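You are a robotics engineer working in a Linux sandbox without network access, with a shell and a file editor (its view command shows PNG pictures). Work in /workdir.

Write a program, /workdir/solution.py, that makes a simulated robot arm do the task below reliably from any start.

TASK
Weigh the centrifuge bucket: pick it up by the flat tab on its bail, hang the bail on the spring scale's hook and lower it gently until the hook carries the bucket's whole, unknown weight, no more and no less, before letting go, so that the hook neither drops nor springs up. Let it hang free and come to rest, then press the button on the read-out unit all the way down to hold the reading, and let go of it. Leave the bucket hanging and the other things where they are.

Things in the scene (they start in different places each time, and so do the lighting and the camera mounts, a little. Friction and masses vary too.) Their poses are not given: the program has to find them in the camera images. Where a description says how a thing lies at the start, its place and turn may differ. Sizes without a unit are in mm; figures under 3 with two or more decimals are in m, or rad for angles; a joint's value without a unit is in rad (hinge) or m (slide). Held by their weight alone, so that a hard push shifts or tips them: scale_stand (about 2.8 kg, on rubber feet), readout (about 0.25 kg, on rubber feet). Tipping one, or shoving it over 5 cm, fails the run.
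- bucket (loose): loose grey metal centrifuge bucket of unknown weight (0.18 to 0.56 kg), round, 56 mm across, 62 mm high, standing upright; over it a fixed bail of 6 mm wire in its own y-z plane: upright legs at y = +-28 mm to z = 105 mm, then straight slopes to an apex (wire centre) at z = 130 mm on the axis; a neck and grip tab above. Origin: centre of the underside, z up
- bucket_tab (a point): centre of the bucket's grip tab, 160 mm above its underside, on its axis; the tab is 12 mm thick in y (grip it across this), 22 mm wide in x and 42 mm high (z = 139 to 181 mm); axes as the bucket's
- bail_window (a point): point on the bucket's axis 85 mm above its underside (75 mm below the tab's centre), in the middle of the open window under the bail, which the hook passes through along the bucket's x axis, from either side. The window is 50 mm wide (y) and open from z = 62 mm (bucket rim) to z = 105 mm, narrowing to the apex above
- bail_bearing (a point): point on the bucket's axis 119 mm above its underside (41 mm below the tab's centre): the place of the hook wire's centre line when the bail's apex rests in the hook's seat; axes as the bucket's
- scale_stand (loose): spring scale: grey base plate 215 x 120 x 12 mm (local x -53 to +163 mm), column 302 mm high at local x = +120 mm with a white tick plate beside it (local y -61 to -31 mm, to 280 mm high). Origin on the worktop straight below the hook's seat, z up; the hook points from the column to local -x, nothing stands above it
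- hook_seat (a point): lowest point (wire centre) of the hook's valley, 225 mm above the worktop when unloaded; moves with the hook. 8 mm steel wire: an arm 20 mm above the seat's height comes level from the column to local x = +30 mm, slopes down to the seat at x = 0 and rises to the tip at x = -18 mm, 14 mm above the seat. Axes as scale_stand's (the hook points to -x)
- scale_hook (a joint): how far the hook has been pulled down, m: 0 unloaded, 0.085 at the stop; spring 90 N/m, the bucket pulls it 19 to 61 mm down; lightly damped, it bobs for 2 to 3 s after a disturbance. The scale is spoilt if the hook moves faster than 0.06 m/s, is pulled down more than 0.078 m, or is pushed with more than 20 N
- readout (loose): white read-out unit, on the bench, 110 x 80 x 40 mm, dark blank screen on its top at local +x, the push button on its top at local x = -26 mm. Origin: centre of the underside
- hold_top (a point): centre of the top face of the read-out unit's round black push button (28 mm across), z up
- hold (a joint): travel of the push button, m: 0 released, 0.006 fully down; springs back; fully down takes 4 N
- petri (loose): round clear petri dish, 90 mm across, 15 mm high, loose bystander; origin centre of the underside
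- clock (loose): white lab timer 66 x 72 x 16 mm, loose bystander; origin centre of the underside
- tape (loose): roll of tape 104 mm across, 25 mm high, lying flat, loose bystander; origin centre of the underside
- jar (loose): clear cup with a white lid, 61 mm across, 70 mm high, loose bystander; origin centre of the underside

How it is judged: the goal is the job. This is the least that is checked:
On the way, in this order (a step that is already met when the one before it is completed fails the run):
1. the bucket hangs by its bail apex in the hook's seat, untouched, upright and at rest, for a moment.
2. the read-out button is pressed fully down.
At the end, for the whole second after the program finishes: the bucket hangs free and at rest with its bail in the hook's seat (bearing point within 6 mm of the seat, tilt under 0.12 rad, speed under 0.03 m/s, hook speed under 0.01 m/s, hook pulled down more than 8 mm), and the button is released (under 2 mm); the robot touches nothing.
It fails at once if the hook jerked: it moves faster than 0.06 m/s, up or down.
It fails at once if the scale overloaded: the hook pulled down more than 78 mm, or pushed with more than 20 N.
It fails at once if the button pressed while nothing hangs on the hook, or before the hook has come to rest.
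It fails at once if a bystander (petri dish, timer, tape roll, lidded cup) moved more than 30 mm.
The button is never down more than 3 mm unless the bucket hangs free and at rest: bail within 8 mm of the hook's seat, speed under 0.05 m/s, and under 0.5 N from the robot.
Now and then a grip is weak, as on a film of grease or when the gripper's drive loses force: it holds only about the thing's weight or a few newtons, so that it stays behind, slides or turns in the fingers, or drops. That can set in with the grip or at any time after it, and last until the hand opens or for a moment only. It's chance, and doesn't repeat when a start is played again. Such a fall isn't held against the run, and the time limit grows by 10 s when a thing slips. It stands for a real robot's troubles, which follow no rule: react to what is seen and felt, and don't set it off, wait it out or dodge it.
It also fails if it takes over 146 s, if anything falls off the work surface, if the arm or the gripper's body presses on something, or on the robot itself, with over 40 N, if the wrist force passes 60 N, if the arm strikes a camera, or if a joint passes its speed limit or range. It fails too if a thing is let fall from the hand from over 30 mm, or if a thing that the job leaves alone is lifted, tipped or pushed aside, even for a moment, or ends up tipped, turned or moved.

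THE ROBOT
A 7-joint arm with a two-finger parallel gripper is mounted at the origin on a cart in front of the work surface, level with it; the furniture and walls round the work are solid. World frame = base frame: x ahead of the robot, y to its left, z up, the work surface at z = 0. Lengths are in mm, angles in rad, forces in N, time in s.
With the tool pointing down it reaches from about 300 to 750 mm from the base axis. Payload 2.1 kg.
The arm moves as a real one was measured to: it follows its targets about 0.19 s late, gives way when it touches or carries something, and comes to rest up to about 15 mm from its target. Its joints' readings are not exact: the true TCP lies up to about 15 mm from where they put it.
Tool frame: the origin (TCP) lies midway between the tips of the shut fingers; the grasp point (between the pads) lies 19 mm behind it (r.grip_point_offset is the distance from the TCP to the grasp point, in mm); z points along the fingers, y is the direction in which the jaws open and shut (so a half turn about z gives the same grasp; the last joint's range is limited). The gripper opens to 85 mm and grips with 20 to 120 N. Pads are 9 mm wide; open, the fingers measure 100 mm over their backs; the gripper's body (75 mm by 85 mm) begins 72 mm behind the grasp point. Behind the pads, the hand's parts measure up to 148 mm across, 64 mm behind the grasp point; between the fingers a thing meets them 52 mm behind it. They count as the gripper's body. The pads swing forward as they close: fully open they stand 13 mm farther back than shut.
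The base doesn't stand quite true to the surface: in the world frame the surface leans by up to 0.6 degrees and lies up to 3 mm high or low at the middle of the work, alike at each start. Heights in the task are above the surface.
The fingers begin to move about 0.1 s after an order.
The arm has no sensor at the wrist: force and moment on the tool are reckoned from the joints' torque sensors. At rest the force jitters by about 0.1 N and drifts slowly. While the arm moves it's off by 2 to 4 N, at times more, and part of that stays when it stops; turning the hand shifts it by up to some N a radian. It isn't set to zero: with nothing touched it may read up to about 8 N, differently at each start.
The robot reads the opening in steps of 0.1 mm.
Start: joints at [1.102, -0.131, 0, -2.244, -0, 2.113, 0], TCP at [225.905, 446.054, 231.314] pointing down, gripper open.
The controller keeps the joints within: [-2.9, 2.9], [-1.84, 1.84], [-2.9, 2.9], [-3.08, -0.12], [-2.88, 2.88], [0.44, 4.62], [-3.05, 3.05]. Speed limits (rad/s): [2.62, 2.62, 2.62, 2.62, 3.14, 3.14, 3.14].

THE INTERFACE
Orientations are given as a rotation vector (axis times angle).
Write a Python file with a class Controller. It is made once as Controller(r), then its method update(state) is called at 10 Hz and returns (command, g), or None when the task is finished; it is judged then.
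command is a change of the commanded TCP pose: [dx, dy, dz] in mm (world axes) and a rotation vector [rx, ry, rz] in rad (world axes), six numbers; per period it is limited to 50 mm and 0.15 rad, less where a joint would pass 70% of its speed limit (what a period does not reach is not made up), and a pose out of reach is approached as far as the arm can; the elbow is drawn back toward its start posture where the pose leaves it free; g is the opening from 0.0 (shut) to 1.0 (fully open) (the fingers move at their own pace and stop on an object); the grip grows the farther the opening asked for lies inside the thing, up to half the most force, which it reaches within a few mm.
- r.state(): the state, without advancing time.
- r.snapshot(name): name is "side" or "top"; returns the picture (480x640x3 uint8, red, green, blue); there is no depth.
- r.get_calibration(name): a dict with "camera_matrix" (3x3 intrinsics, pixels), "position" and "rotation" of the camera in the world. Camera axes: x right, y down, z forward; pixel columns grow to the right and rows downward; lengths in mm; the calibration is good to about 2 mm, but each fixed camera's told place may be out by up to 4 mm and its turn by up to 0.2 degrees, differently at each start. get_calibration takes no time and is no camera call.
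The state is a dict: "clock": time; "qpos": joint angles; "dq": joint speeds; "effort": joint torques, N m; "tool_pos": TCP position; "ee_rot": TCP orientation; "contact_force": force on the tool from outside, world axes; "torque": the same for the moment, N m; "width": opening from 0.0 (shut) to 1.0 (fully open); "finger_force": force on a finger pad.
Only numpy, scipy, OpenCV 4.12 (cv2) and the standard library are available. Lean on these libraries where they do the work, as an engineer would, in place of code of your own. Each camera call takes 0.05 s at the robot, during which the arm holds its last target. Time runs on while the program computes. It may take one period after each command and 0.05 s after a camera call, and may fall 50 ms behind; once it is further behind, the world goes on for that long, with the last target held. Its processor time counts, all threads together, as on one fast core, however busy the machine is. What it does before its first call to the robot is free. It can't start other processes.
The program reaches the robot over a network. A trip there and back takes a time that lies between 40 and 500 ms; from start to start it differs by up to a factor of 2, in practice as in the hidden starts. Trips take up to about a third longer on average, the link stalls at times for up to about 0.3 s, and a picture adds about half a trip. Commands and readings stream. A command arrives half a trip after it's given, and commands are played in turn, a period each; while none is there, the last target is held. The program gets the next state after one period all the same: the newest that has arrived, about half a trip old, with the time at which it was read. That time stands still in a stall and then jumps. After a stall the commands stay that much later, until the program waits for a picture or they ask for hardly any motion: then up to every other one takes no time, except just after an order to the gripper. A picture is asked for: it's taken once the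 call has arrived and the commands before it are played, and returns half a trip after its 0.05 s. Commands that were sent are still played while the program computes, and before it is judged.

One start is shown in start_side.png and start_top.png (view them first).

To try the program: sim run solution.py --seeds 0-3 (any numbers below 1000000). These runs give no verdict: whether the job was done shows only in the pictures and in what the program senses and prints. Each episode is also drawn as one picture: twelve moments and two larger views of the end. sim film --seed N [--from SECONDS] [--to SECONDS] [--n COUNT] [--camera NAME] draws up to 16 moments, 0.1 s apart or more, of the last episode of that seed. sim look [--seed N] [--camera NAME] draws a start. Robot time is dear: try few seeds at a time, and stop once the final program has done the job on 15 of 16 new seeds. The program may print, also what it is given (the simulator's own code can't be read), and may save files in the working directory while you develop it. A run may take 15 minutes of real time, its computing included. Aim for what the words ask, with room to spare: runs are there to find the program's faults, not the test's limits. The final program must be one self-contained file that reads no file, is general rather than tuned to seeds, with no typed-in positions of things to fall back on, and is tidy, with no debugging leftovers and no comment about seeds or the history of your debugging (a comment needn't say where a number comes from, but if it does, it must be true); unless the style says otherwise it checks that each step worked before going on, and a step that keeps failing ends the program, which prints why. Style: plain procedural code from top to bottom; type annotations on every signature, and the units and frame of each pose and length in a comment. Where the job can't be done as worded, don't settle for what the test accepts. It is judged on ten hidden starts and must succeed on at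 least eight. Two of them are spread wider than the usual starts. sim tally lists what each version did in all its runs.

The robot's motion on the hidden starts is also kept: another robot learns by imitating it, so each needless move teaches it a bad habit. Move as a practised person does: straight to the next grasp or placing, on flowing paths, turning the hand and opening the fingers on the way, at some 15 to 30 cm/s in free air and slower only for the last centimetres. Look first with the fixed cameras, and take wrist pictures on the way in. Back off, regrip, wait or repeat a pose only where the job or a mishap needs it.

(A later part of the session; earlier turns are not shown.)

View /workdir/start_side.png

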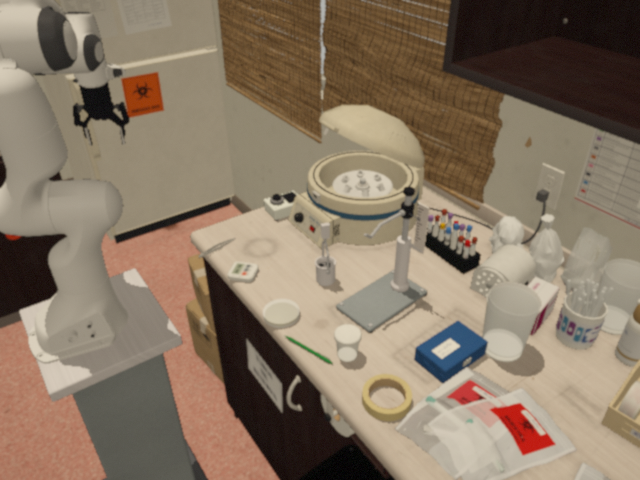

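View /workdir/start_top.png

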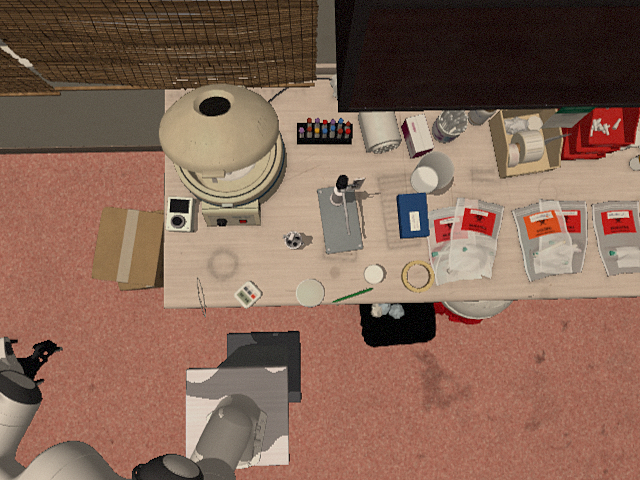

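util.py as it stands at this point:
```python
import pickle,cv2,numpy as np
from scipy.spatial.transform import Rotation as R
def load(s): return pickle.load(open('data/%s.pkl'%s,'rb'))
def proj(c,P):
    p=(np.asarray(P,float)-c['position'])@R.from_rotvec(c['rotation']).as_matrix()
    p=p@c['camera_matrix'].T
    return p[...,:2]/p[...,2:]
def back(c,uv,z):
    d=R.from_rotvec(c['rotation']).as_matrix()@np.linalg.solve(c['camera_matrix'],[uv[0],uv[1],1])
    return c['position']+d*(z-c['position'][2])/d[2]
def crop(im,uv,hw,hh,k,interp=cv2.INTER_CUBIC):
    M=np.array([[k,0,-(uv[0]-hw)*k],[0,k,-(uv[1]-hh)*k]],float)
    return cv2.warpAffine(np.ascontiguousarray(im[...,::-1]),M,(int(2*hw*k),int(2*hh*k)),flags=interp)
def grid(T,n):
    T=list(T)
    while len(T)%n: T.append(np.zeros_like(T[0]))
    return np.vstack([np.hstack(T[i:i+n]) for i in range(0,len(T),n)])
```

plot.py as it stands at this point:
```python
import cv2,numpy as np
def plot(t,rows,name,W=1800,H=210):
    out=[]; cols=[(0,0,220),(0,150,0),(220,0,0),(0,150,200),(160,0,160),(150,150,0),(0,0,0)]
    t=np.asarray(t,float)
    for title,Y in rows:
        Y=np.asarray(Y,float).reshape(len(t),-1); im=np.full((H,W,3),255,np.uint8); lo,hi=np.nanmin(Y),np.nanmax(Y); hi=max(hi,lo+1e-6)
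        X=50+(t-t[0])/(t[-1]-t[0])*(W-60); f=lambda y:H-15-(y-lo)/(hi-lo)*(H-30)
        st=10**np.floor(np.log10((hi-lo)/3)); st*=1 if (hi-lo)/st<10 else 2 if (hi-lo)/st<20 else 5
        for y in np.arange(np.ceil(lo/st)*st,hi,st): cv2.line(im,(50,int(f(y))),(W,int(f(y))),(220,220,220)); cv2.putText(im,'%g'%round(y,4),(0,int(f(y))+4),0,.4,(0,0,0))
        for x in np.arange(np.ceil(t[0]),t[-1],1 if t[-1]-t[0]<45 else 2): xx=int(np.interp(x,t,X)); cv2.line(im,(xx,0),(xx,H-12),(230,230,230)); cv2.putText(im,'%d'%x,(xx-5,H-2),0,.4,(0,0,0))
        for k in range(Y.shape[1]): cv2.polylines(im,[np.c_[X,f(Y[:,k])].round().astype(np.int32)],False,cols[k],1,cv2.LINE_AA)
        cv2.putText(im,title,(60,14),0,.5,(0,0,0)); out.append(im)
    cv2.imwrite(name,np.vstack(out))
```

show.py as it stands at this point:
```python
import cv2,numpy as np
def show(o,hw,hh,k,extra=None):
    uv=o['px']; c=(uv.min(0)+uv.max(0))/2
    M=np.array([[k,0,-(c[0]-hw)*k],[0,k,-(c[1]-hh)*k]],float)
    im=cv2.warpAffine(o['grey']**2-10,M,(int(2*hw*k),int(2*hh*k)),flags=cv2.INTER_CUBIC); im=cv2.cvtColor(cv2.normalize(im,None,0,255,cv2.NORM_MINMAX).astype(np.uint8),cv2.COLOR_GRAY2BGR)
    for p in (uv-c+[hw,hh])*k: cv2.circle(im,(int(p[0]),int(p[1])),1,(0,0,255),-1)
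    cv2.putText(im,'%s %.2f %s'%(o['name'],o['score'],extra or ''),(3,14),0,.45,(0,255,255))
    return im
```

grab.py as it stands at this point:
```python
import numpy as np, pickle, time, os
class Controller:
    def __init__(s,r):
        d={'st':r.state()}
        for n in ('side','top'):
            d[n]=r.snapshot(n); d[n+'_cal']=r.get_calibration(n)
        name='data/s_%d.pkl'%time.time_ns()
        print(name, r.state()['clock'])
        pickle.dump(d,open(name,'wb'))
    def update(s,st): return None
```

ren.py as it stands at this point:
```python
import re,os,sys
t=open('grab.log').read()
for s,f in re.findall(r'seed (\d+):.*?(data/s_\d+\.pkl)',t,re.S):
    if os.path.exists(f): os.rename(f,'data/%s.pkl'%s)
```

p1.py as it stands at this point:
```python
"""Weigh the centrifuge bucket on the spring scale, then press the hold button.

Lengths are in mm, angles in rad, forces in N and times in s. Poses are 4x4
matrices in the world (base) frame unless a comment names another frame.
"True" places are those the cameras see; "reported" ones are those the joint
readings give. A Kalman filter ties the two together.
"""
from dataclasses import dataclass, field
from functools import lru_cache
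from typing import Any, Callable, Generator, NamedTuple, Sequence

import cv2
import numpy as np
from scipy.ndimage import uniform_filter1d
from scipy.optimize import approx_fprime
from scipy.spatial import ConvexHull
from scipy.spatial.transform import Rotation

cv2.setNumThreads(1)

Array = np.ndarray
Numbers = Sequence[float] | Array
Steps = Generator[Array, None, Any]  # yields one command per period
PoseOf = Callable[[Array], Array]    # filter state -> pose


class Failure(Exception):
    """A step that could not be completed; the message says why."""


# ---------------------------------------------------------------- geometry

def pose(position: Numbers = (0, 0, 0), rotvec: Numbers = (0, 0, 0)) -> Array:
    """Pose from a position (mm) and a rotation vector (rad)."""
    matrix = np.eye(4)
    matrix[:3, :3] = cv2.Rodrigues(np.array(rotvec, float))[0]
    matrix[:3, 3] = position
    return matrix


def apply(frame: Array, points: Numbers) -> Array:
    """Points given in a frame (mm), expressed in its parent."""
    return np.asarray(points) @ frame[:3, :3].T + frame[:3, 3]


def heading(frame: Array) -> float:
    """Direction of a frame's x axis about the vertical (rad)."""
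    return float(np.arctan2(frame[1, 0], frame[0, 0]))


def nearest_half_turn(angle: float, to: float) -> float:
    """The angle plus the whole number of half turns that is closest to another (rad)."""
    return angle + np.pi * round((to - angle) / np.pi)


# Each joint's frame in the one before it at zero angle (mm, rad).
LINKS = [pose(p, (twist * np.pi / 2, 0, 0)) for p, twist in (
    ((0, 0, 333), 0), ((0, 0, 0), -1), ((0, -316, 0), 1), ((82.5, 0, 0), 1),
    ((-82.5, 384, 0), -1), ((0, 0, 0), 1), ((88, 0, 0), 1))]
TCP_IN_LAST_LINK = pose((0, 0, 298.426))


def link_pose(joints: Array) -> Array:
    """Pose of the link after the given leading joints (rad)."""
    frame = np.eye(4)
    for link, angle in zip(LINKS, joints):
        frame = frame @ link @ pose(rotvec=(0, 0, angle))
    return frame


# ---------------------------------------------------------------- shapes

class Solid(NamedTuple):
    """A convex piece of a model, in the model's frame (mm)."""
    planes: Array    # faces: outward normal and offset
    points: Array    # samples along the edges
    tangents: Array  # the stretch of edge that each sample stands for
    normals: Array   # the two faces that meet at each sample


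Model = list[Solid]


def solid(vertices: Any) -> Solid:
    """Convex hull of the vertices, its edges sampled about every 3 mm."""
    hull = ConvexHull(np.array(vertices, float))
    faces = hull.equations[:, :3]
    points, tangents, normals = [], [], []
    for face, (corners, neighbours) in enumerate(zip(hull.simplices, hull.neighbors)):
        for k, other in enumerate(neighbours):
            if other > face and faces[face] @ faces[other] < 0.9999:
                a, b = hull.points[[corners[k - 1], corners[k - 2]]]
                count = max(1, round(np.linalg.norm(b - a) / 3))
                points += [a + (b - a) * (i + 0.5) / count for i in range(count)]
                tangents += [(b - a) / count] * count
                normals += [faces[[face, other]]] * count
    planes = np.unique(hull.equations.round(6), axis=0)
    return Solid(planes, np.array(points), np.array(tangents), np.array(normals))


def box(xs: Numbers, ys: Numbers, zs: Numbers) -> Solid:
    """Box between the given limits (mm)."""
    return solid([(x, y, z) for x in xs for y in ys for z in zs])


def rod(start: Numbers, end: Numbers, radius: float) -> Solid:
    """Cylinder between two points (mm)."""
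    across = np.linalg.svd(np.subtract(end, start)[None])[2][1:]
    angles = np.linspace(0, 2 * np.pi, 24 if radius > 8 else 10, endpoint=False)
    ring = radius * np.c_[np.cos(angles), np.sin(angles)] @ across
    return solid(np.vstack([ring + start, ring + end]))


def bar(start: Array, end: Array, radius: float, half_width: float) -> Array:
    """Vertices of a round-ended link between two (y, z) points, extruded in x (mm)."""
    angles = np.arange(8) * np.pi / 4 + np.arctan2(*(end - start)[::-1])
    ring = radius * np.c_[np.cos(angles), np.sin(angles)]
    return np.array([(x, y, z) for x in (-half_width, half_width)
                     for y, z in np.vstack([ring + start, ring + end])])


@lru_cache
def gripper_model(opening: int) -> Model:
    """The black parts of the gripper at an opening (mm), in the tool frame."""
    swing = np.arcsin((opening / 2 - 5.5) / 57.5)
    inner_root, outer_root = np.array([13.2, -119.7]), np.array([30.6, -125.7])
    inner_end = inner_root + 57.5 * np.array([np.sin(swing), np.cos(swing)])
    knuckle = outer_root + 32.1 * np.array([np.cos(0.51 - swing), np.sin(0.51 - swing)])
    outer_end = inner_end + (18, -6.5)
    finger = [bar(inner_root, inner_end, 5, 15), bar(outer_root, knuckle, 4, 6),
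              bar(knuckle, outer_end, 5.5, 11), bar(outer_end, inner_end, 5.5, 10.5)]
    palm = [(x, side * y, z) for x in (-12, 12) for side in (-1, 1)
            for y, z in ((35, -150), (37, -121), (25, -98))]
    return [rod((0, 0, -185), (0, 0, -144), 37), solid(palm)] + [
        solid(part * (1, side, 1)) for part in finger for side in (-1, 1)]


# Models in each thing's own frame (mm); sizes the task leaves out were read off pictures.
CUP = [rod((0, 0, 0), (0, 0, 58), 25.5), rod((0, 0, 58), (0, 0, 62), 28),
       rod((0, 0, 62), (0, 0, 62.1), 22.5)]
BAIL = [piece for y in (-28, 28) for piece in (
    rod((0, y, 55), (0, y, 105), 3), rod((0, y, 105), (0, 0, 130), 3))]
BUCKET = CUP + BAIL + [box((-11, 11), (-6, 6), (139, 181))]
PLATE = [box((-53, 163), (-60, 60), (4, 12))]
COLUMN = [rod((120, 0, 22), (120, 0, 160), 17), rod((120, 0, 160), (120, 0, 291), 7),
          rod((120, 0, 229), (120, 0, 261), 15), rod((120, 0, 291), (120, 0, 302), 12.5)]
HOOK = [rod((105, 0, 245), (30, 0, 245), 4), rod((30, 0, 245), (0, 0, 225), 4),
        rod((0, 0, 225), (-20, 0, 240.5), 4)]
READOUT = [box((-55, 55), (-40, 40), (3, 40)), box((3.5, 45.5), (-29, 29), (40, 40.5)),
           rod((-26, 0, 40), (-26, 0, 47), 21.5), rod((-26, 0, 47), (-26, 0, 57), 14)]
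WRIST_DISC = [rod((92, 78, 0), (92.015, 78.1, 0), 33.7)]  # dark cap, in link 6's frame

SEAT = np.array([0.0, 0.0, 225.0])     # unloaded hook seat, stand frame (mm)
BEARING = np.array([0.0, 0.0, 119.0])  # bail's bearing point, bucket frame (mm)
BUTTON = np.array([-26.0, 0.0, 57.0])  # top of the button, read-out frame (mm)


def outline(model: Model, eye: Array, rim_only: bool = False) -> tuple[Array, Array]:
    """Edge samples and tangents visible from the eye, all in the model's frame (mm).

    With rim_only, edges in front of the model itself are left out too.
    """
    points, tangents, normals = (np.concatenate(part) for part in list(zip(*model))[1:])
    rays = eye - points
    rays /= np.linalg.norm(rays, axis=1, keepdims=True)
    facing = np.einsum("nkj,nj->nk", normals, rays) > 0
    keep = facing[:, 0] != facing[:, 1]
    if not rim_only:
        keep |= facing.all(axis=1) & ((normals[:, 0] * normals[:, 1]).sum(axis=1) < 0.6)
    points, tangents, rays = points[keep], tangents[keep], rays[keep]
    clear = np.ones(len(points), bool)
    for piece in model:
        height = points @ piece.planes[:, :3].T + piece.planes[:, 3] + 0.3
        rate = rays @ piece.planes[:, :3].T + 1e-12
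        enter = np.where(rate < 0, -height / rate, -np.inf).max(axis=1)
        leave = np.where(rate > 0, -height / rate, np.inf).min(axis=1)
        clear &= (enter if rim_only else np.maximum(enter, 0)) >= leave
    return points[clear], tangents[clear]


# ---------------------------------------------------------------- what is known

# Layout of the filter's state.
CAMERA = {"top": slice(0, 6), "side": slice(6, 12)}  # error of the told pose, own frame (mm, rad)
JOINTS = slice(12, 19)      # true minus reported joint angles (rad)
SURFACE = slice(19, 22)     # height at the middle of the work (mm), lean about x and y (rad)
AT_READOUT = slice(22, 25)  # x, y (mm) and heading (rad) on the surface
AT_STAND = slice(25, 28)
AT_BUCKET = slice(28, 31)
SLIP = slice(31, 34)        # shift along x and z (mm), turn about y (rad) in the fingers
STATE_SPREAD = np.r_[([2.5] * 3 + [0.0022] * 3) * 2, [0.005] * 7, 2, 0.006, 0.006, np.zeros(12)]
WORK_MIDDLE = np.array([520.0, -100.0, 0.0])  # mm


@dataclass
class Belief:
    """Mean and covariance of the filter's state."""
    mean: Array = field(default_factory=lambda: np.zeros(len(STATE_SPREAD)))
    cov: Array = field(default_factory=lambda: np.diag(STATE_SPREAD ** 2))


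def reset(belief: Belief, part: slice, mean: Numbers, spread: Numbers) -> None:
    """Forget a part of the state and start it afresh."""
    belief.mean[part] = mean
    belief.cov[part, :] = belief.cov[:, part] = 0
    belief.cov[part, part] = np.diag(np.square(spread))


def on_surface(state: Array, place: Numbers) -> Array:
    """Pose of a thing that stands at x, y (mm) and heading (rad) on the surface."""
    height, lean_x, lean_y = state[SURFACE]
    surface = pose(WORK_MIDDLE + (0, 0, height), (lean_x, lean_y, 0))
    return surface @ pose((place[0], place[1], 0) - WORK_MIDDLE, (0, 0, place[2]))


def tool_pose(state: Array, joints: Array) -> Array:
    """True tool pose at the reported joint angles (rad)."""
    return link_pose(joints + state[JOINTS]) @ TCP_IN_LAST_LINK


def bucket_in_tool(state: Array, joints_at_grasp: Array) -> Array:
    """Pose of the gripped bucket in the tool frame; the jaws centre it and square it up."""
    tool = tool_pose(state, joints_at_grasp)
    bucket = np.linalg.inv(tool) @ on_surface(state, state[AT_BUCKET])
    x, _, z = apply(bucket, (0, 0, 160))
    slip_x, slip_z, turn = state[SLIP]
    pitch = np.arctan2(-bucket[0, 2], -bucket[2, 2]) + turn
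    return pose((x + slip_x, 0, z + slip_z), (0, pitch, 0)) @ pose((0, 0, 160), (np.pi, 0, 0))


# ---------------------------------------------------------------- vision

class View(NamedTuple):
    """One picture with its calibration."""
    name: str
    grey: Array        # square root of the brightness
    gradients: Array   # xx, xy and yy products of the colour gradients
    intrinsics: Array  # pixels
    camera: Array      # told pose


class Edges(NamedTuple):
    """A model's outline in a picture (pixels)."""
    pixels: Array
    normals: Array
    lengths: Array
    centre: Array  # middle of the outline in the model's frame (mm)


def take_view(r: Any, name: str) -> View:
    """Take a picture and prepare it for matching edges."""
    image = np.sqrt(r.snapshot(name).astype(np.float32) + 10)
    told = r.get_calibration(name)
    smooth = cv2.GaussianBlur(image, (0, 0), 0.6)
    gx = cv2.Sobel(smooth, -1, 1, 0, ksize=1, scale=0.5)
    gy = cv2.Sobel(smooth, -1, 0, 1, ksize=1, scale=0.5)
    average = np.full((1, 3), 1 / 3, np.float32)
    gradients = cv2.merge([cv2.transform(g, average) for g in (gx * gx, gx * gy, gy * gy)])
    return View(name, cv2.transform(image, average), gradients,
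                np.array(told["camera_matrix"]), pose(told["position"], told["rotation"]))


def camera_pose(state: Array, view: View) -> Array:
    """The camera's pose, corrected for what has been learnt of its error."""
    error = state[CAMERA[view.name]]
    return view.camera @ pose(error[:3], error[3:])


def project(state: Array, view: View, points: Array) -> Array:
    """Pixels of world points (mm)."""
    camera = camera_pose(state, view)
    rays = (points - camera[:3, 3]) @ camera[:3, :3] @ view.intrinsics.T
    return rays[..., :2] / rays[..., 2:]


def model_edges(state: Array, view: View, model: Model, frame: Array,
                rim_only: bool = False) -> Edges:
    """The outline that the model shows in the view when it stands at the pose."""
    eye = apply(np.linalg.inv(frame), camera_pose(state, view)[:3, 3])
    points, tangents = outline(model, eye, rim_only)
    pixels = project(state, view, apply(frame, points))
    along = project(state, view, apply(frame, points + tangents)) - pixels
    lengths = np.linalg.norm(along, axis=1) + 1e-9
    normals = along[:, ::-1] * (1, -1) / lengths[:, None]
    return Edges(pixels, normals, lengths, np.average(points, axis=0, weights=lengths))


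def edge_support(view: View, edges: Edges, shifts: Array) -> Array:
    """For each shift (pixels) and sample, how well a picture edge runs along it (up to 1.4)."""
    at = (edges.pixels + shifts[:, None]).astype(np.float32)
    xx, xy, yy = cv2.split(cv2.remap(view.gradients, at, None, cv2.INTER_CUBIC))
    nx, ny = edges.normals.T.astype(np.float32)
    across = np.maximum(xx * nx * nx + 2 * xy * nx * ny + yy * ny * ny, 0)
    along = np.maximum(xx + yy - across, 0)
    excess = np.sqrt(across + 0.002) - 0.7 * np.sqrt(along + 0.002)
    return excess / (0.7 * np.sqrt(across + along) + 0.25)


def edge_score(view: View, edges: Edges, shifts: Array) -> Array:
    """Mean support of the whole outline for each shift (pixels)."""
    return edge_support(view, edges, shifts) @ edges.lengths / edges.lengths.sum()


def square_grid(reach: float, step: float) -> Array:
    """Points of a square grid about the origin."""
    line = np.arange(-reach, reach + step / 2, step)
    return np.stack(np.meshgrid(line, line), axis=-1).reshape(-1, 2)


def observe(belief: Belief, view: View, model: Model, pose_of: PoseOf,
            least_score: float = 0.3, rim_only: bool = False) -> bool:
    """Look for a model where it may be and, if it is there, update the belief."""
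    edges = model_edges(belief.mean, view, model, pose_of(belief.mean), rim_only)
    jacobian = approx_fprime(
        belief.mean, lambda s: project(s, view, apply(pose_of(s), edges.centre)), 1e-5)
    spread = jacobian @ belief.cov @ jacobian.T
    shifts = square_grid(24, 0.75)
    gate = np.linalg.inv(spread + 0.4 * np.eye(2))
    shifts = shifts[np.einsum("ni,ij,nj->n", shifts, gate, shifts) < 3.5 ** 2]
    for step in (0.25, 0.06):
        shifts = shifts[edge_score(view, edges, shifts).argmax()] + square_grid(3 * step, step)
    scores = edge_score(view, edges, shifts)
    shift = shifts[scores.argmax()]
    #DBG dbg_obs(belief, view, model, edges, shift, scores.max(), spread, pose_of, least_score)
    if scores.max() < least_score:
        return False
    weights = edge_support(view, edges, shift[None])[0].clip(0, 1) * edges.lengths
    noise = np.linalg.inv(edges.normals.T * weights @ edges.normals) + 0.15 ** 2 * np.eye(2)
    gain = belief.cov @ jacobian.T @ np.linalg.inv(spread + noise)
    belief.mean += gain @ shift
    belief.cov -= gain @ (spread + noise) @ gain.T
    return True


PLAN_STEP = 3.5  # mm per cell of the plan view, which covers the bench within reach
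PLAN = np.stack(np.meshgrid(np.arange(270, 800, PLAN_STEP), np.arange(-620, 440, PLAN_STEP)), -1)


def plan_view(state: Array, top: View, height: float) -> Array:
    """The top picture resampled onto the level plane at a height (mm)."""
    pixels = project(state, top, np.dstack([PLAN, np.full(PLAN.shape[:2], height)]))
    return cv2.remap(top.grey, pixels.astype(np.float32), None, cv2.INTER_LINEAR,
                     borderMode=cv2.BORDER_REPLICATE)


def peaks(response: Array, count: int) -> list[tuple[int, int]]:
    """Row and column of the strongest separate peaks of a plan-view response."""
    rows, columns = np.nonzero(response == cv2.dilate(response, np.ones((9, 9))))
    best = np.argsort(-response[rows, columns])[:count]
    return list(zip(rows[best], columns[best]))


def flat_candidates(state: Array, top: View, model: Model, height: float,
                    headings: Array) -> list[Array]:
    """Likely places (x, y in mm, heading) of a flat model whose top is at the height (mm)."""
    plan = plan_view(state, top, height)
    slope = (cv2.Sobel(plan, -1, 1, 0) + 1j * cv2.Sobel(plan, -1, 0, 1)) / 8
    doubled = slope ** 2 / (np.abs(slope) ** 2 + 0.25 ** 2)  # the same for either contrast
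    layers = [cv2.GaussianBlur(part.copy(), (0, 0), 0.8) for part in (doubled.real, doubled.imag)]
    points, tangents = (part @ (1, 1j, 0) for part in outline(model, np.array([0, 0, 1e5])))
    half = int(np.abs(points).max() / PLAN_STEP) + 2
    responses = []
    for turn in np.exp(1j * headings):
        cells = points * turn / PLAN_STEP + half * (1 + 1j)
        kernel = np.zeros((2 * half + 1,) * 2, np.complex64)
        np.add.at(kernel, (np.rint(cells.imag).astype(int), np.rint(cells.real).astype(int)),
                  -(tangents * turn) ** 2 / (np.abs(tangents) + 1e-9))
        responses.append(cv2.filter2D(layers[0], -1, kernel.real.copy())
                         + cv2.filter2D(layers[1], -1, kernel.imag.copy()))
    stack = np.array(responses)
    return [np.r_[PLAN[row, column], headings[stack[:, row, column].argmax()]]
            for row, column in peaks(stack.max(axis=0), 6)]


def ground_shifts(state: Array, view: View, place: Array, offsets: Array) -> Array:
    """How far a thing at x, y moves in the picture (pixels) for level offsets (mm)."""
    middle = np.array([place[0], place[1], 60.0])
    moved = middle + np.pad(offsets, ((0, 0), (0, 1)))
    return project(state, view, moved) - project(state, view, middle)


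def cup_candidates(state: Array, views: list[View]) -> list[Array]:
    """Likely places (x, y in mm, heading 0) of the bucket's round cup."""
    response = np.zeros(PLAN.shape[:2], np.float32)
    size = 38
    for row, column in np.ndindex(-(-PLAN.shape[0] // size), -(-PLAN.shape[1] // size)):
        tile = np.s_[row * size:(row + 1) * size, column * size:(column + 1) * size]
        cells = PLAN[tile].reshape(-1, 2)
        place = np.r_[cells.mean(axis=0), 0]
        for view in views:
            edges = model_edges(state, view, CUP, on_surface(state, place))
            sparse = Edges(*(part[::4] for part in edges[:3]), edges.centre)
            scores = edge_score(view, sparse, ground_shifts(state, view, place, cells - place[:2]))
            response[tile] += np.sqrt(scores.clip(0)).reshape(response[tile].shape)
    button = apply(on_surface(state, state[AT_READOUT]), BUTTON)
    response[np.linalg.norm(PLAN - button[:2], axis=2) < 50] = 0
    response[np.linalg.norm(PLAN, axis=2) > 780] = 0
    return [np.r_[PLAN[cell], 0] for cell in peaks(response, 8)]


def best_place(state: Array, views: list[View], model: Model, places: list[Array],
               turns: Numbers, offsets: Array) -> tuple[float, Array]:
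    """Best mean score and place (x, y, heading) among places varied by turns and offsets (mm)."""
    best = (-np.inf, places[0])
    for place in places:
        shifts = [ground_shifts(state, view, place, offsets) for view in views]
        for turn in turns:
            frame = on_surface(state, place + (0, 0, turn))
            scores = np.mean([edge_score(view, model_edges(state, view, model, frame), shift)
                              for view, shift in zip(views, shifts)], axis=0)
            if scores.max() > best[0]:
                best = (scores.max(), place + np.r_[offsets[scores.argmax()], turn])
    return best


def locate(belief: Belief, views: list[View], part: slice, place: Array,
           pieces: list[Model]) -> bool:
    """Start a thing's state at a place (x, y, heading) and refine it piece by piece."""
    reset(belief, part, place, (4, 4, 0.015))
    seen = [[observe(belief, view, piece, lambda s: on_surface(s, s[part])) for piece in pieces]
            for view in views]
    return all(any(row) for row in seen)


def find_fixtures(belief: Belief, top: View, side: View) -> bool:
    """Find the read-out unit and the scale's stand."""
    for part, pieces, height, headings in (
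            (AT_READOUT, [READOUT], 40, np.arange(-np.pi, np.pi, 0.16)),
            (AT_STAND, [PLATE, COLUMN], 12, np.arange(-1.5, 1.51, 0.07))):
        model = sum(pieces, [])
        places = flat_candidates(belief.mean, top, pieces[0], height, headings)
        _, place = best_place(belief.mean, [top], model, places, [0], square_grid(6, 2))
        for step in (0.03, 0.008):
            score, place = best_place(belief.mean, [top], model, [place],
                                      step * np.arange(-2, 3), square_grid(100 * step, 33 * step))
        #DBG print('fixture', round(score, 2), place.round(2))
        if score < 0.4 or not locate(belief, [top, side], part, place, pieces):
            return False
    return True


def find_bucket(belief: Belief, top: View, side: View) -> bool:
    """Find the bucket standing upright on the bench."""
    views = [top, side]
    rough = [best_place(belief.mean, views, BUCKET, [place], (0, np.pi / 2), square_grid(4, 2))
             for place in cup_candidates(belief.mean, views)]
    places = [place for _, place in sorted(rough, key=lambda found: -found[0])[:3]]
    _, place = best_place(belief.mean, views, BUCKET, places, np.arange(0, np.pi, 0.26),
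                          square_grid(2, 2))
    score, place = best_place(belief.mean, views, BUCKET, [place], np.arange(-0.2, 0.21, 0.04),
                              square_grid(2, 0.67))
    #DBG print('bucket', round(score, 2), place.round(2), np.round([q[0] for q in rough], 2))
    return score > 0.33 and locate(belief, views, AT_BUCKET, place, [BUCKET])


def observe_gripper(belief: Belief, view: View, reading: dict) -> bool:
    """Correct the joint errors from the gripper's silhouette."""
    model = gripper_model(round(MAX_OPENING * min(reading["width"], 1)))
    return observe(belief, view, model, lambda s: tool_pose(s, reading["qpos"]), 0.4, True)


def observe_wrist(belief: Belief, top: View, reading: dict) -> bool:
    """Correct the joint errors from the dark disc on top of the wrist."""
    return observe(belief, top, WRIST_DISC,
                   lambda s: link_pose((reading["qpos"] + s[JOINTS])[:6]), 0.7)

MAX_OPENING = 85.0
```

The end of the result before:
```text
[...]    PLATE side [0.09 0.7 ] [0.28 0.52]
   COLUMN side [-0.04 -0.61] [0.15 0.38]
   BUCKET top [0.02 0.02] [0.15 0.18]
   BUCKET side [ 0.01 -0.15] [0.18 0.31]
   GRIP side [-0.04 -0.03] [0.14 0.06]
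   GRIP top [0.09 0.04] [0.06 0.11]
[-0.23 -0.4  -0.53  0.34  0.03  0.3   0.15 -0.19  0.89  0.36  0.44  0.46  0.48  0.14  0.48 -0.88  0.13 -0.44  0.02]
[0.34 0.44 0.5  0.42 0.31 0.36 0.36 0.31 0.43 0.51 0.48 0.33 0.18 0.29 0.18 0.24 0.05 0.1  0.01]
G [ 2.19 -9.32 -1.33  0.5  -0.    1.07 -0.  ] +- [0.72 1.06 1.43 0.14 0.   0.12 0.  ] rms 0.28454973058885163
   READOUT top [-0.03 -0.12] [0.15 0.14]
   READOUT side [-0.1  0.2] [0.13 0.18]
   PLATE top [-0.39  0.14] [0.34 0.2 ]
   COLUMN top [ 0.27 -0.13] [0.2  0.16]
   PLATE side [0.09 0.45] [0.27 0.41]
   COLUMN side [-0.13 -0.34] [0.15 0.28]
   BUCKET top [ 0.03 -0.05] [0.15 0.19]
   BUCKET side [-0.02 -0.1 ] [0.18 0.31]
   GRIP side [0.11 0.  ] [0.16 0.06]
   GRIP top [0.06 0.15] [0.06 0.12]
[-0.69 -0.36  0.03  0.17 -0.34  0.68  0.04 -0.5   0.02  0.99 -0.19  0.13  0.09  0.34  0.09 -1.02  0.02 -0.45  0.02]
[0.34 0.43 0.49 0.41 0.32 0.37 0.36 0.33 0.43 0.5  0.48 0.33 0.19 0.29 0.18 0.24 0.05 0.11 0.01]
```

```bash
cd /workdir; sed -i 's/(-60, 60), (4, 12))/(-60, 60), (0, 12))/; s/(-40, 40), (3, 40))/(-40, 40), (1, 40))/; /^MAX_OPENING = 85.0$/d; s/0.15 \*\* 2/0.25 ** 2/' p1.py; sed -i "s/0.15 \*\* 2/0.25 ** 2/" t5.py
cat > p2.py <<'E'

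# ---------------------------------------------------------------- motion

PERIOD = 0.1
MAX_OPENING = 85.0  # mm


@dataclass
class Arm:
    """The robot as the program tracks it. A goal is reported x, y, z (mm) and heading (rad)."""
    r: Any
    reading: dict
    sent: Array             # commanded tool pose
    goals: list[Array]      # the goal of each period so far
    opening: float = MAX_OPENING                              # commanded (mm)
    trim: Array = field(default_factory=lambda: np.zeros(6))  # added to the goal (mm, rad)
    lag: int = 7            # periods from a command to the reading that shows it


def reported_pose(arm: Arm) -> Array:
    """Tool pose according to the joint readings."""
    return pose(arm.reading["tool_pos"], arm.reading["ee_rot"])


def goal_pose(goal: Array) -> Array:
    """Pose of the tool pointing straight down at a goal."""
    return pose(goal[:3], (0, 0, goal[3])) @ pose(rotvec=(np.pi, 0, 0))


def difference(to: Array, start: Array) -> Array:
    """Shift (mm) and turn (rad) from one pose to another, in world axes."""
    turn = Rotation.from_matrix(to[:3, :3] @ start[:3, :3].T).as_rotvec()
    return np.r_[to[:3, 3] - start[:3, 3], turn]


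def step(arm: Arm, goal: Array, servo: bool = False) -> Steps:
    """Command a goal for one period; with servo, trim away the arm's level and angular error."""
    if servo:
        error = difference(goal_pose(arm.goals[-arm.lag]), reported_pose(arm))
        error[2] = 0
        limit = np.array([10, 10, 10, 0.04, 0.04, 0.04])
        arm.trim = np.clip(arm.trim + 0.55 / arm.lag * np.clip(error, -limit, limit), -limit, limit)
    target = goal_pose(goal + np.r_[arm.trim[:3], 0])
    target[:3, :3] = pose(rotvec=arm.trim[3:])[:3, :3] @ target[:3, :3]
    command = difference(target, arm.sent)
    arm.sent = target
    arm.goals.append(goal)
    yield command


def hold(arm: Arm, duration: float, servo: bool = False) -> Steps:
    """Keep the present goal for a time (s)."""
    for _ in range(round(duration / PERIOD)):
        yield from step(arm, arm.goals[-1], servo)


def path(start: Array, legs: list[tuple[Array, float]]) -> Array:
    """Goals for each period along legs (goal, speed in mm/s), with rounded corners and ends."""
    corners = np.array([start] + [goal for goal, _ in legs])
    moves = np.diff(corners, axis=0)
    durations = np.maximum(np.linalg.norm(moves[:, :3], axis=1) / [speed for _, speed in legs],
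                           np.abs(moves[:, 3]) / 1.1)
    times = np.r_[0, np.cumsum(durations + 1e-6)]
    ticks = np.arange(-PERIOD, times[-1] + 3 * PERIOD, PERIOD)
    goals = np.array([np.interp(ticks, times, column) for column in corners.T]).T
    return uniform_filter1d(goals, 5, axis=0, mode="nearest")


def move(arm: Arm, legs: list[tuple[Array, float]], servo: bool = False) -> Steps:
    """Follow legs (goal, speed in mm/s) in one flowing motion."""
    for goal in path(arm.goals[-1], legs):
        yield from step(arm, goal, servo)


def goal_for(arm: Arm, belief: Belief, tcp: Array, turn: float) -> Array:
    """Goal that brings the true TCP to a point (mm) with a true heading (rad)."""
    error = difference(tool_pose(belief.mean, arm.reading["qpos"]), reported_pose(arm))
    return np.r_[tcp - error[:3], turn - error[5]]


def look(arm: Arm) -> Generator[Array, None, tuple[View, View]]:
    """Let the arm come to a stop and take both pictures."""
    yield from hold(arm, 0.2)
    top = take_view(arm.r, "top")
    arm.reading = arm.r.state()
    side = take_view(arm.r, "side")
    return top, side
E
cat > e2.py <<'E'

def weigh(arm):
    b=Belief(); t0=arm.r.state()['clock']
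    top=take_view(arm.r,'top'); side=take_view(arm.r,'side'); arm.reading=arm.r.state(); trip=((arm.reading['clock']-t0)/2-.05)/1.5; arm.lag=round((trip+.33)/.1); print('trip',trip,arm.lag)
    assert find_fixtures(b,top,side) and find_bucket(b,top,side)
    for v in (side,top): observe_gripper(b,v,arm.reading)
    TAG('approach')
    B=on_surface(b.mean,b.mean[AT_BUCKET]); sh=b.mean[AT_STAND][2]; yaw=nearest_half_turn(heading(B),sh+.3); b.mean[30]=yaw
    arm.opening=45
    yield from move(arm,[(goal_for(arm,b,apply(B,(0,0,235)),yaw),250),(goal_for(arm,b,apply(B,(0,0,197)),yaw),150)])
    top,side=yield from look(arm); r1=arm.reading; r2=arm.r.state()
    observe_gripper(b,side,r2); observe_wrist(b,top,r1); arm.reading=r2
    TAG('descend')
    B=on_surface(b.mean,b.mean[AT_BUCKET]); g=goal_for(arm,b,apply(B,(0,0,143)),yaw)
    print('goal',g,'now',arm.reading['tool_pos'])
    arm.goals+=[np.r_[g[:2],arm.goals[-1][2],g[3]]]*1
    yield from move(arm,[(g,30)],True); yield from hold(arm,1.2,True)
    TAG('close'); arm.opening=0; yield from hold(arm,1.5)
    top,side=yield from look(arm); qg=arm.r.state()['qpos']; observe_gripper(b,side,arm.r.state()); observe_wrist(b,top,arm.reading)
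    print('in tool',bucket_in_tool(b.mean,qg).round(3), (np.linalg.inv(tool_pose(b.mean,qg))@on_surface(b.mean,b.mean[AT_BUCKET])).round(3))
    TAG('ramp')
    for o in np.arange(6,14,.1):
        arm.opening=o; yield from hold(arm,.1)
    yield from hold(arm,1); arm.opening=0; yield from hold(arm,1.5)
    TAG('lift')
    S=on_surface(b.mean,b.mean[AT_STAND]); reset(b,SLIP,0,(1,1,.01))
    def hang(p):
        S=on_surface(b.mean,b.mean[AT_STAND]); yw=heading(S); off=goal_pose(np.r_[0,0,0,yw])@bucket_in_tool(b.mean,qg)
        return goal_for(arm,b,apply(S,SEAT+p)-apply(off,BEARING),yw)
    yield from move(arm,[(arm.goals[-1]+[0,0,90,0],150),(hang([-55,40,34]),220),(hang([-50,0,30]),120)])
    top,side=yield from look(arm); r1=arm.reading; r2=arm.r.state(); arm.reading=r2
    observe_gripper(b,side,r2); observe_wrist(b,top,r1); observe(b,side,CUP+BAIL,lambda s:tool_pose(s,r2['qpos'])@bucket_in_tool(s,qg))
    TAG('thread')
    yield from move(arm,[(hang([0,0,28]),60)]); yield from hold(arm,.3)
    TAG('lower'); g=hang([0,0,0]); print('seat goal',g)
    yield from move(arm,[(g,12)],True); yield from move(arm,[(g-[0,0,15,0],12)],True); yield from hold(arm,1.5)
    top,side=yield from look(arm); r2=arm.r.state()
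    observe_gripper(b,side,r2); observe_wrist(b,top,arm.reading); observe(b,side,CUP+BAIL,lambda s:tool_pose(s,r2['qpos'])@bucket_in_tool(s,qg))
    TAG('ramp2')
    for o in np.r_[np.arange(6,10,.4),np.arange(10,13.5,.02)]:
        arm.opening=o; yield from hold(arm,.1)
    arm.opening=40; yield from hold(arm,2); top,side=yield from look(arm)
    PICS.append((top,side,b.mean.copy()))

class Controller:
    def __init__(self, r):
        reading=r.state(); p=pose(reading['tool_pos'],reading['ee_rot'])
        self.arm=Arm(r,reading,p,[np.r_[p[:3,3],heading(p)]]*20); self.steps=weigh(self.arm)
    def update(self,state):
        self.arm.reading=state
        c=next(self.steps,None)
        return None if c is None else (c,self.arm.opening/MAX_OPENING)
E
cat > dbg2.py <<'E'
np.set_printoptions(suppress=True,linewidth=200,precision=2)
LOG=[]; PICS=[]; TAGS=[]; _ARM=None; NOTES={}
def TAG(t): TAGS.append((len(LOG),t)); print('[%.1f] %s'%(_ARM.reading['clock'],t))
_C=Controller
class Controller(_C):
    def __init__(s,r):
        global _ARM
        _C.__init__(s,r); _ARM=s.arm
    def update(s,st):
        try: out=_C.update(s,st)
        except Exception:
            import traceback; print(traceback.format_exc()); out=None
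        a=s.arm; LOG.append(dict(st,goal=a.goals[-1],sent=a.sent,opening=a.opening,trim=a.trim.copy(),lag=a.lag))
        if out is None:
            for o in OBS:
                c=o['px'].mean(0).astype(int); lo=np.maximum(c-60,0); o['grey']=o['grey'][lo[1]:c[1]+60,lo[0]:c[0]+60].copy(); o['px']=o['px']-lo; o['lo']=lo
            name='data/s_%d.pkl'%_time.time_ns(); print(name)
            _pk.dump(dict(log=LOG,tags=TAGS,obs=OBS,notes=NOTES,pics=[[tuple(v) if isinstance(v,View) else v for v in p] for p in PICS]),open(name,'wb'))
        return out
E
cat > go.sh <<'E'
#!/bin/bash
# usage: go.sh seeds prefix files...
seeds=$1; pre=$2; shift 2
cat "$@" dbg.py dbg2.py | sed 's/#DBG //' > dev.py
sim run dev.py --seeds $seeds > run_$pre.log
python3 - <<P
import re,os
t=open('run_$pre.log').read()
for blk in re.split(r'(?m)^(?=seed \d+:)',t):
    m=re.match(r'seed (\d+):',blk); f=re.search(r'data/s_\d+\.pkl',blk)
    if m and f: os.rename(f.group(0),'data/${pre}_%s.pkl'%m.group(1))
P
cat run_$pre.log
E
chmod +x go.sh
cat > pl.py <<'E'
import sys
from util import *; from plot import plot; from show import show
d=load(sys.argv[1]); L=d['log']
if len(sys.argv)>2: L=[l for l in L if float(sys.argv[2])<=l['clock']<=float(sys.argv[3])]
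A=lambda k:np.array([l[k] for l in L]); lag=L[-1]['lag']; G=A('goal'); Gd=np.vstack([G[:1]]*lag+[G[:-lag]]); S=A('sent')[:,:3,3]; Sd=np.vstack([S[:1]]*lag+[S[:-lag]])
e=(R.from_rotvec(A('ee_rot'))*(R.from_euler('z',Gd[:,3])*R.from_euler('x',np.pi)).inv()).as_rotvec()
F=A('contact_force')
plot(A('clock'),[('z goal,z',np.c_[G[:,2],A('tool_pos')[:,2]]),('err to delayed goal',np.clip(A('tool_pos')-Gd[:,:3],-10,10)),('rot err',e.clip(-.04,.04)),('trim',A('trim')[:,:3]),('F',F-F[0]),('opening cmd, width',np.c_[A('opening'),A('width')*85].clip(5,16)),('finger force',A('finger_force'))],'p.png',H=220)
cv2.imwrite('z.png',grid([show(o,40,45,3.6) for o in d['obs'][6:]],6))
E
./go.sh 1 e2 p1.py p2.py e2.py; python3 pl.py e2_1
```

View /workdir/p.png

View /workdir/z.png

```text
seed 1: ran (59.26 s, 0.92 s of it while the program computed)
  peaks (forces smoothed over 0.04 s; joint_speed as a share of its limit): {'wrist_N': 6.19, 'joint_speed': 0.13}
  printed:
    trip 0.27776666666666666 6
    fixture 0.95 [497.92 -39.3   -0.15]
       obs READOUT    top  score 0.94 shift [0. 0.] sd [1.86 1.85]
       obs READOUT    side score 0.74 shift [2.88 1.94] sd [1.85 1.74]
    fixture 0.75 [ 564.   -301.98   -0.08]
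       obs PLATE      top  score 0.80 shift [0.12 0.44] sd [1.53 1.5 ]
       obs COLUMN     top  score 0.68 shift [-0.63 -0.81] sd [0.68 0.49]
       obs PLATE      side score 0.62 shift [ 0.   -0.75] sd [0.57 0.6 ]
       obs COLUMN     side score 0.61 shift [ 1.19 -0.88] sd [0.41 0.37]
    bucket 0.51 [539.51 163.18   0.38] [0.37 0.47 0.31 0.32 0.24 0.21 0.2  0.26]
       obs BUCKET     top  score 0.63 shift [-0.06  0.06] sd [1.56 1.53]
       obs BUCKET     side score 0.41 shift [ 0.25 -0.19] sd [0.46 0.43]
       obs GRIP       side score 0.80 shift [-1.75  0.75] sd [1.64 1.6 ]
       obs GRIP       top  score 0.55 shift [1.63 0.93] sd [1.06 0.74]
    [0.9] approach
       obs GRIP       side score 0.71 shift [-0.19  0.32] sd [0.38 0.43]
       obs WRIST_DISC top  score 1.08 shift [2.88 0.38] sd [0.97 0.66]
    [5.6] descend
    goal [547.5  165.28 140.46   0.39] now [540.94 162.97 192.6 ]
    [9.1] close
       obs GRIP       side score 0.69 shift [-0.12 -0.25] sd [0.22 0.26]
       obs WRIST_DISC top  score 1.08 shift [ 0.5  -0.38] sd [0.26 0.24]
    in tool [[  1.    -0.     0.01  -3.65]
     [  0.    -1.    -0.     0.  ]
     [  0.01   0.    -1.   143.2 ]
     [  0.     0.     0.     1.  ]] [[  1.    -0.     0.01  -3.65]
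     [ -0.    -1.    -0.03   4.54]
     [  0.01   0.03  -1.   143.14]
     [  0.     0.     0.     1.  ]]
    [11.3] ramp
    [22.4] lift
       obs GRIP       side score 0.61 shift [ 0.13 -0.68] sd [0.51 0.44]
       obs WRIST_DISC top  score 1.09 shift [-2.87  0.43] sd [0.55 0.56]
       obs other      side score 0.49 shift [-0.81 -1.94] sd [0.65 0.61]
    [27.0] thread
    [28.6] lower
    seat goal [ 571.01 -309.22  247.74   -0.08]
       obs GRIP       side score 0.60 shift [-0.06  0.38] sd [0.22 0.27]
       obs WRIST_DISC top  score 1.11 shift [-0.31  0.06] sd [0.26 0.23]
       obs other      side score 0.50 shift [0.12 0.43] sd [0.25 0.25]
    [35.4] ramp2
    data/s_1799215713508197257.pkl
seed 1 drawn, picture: /workdir/pics/film_23_1.png
1 run
```

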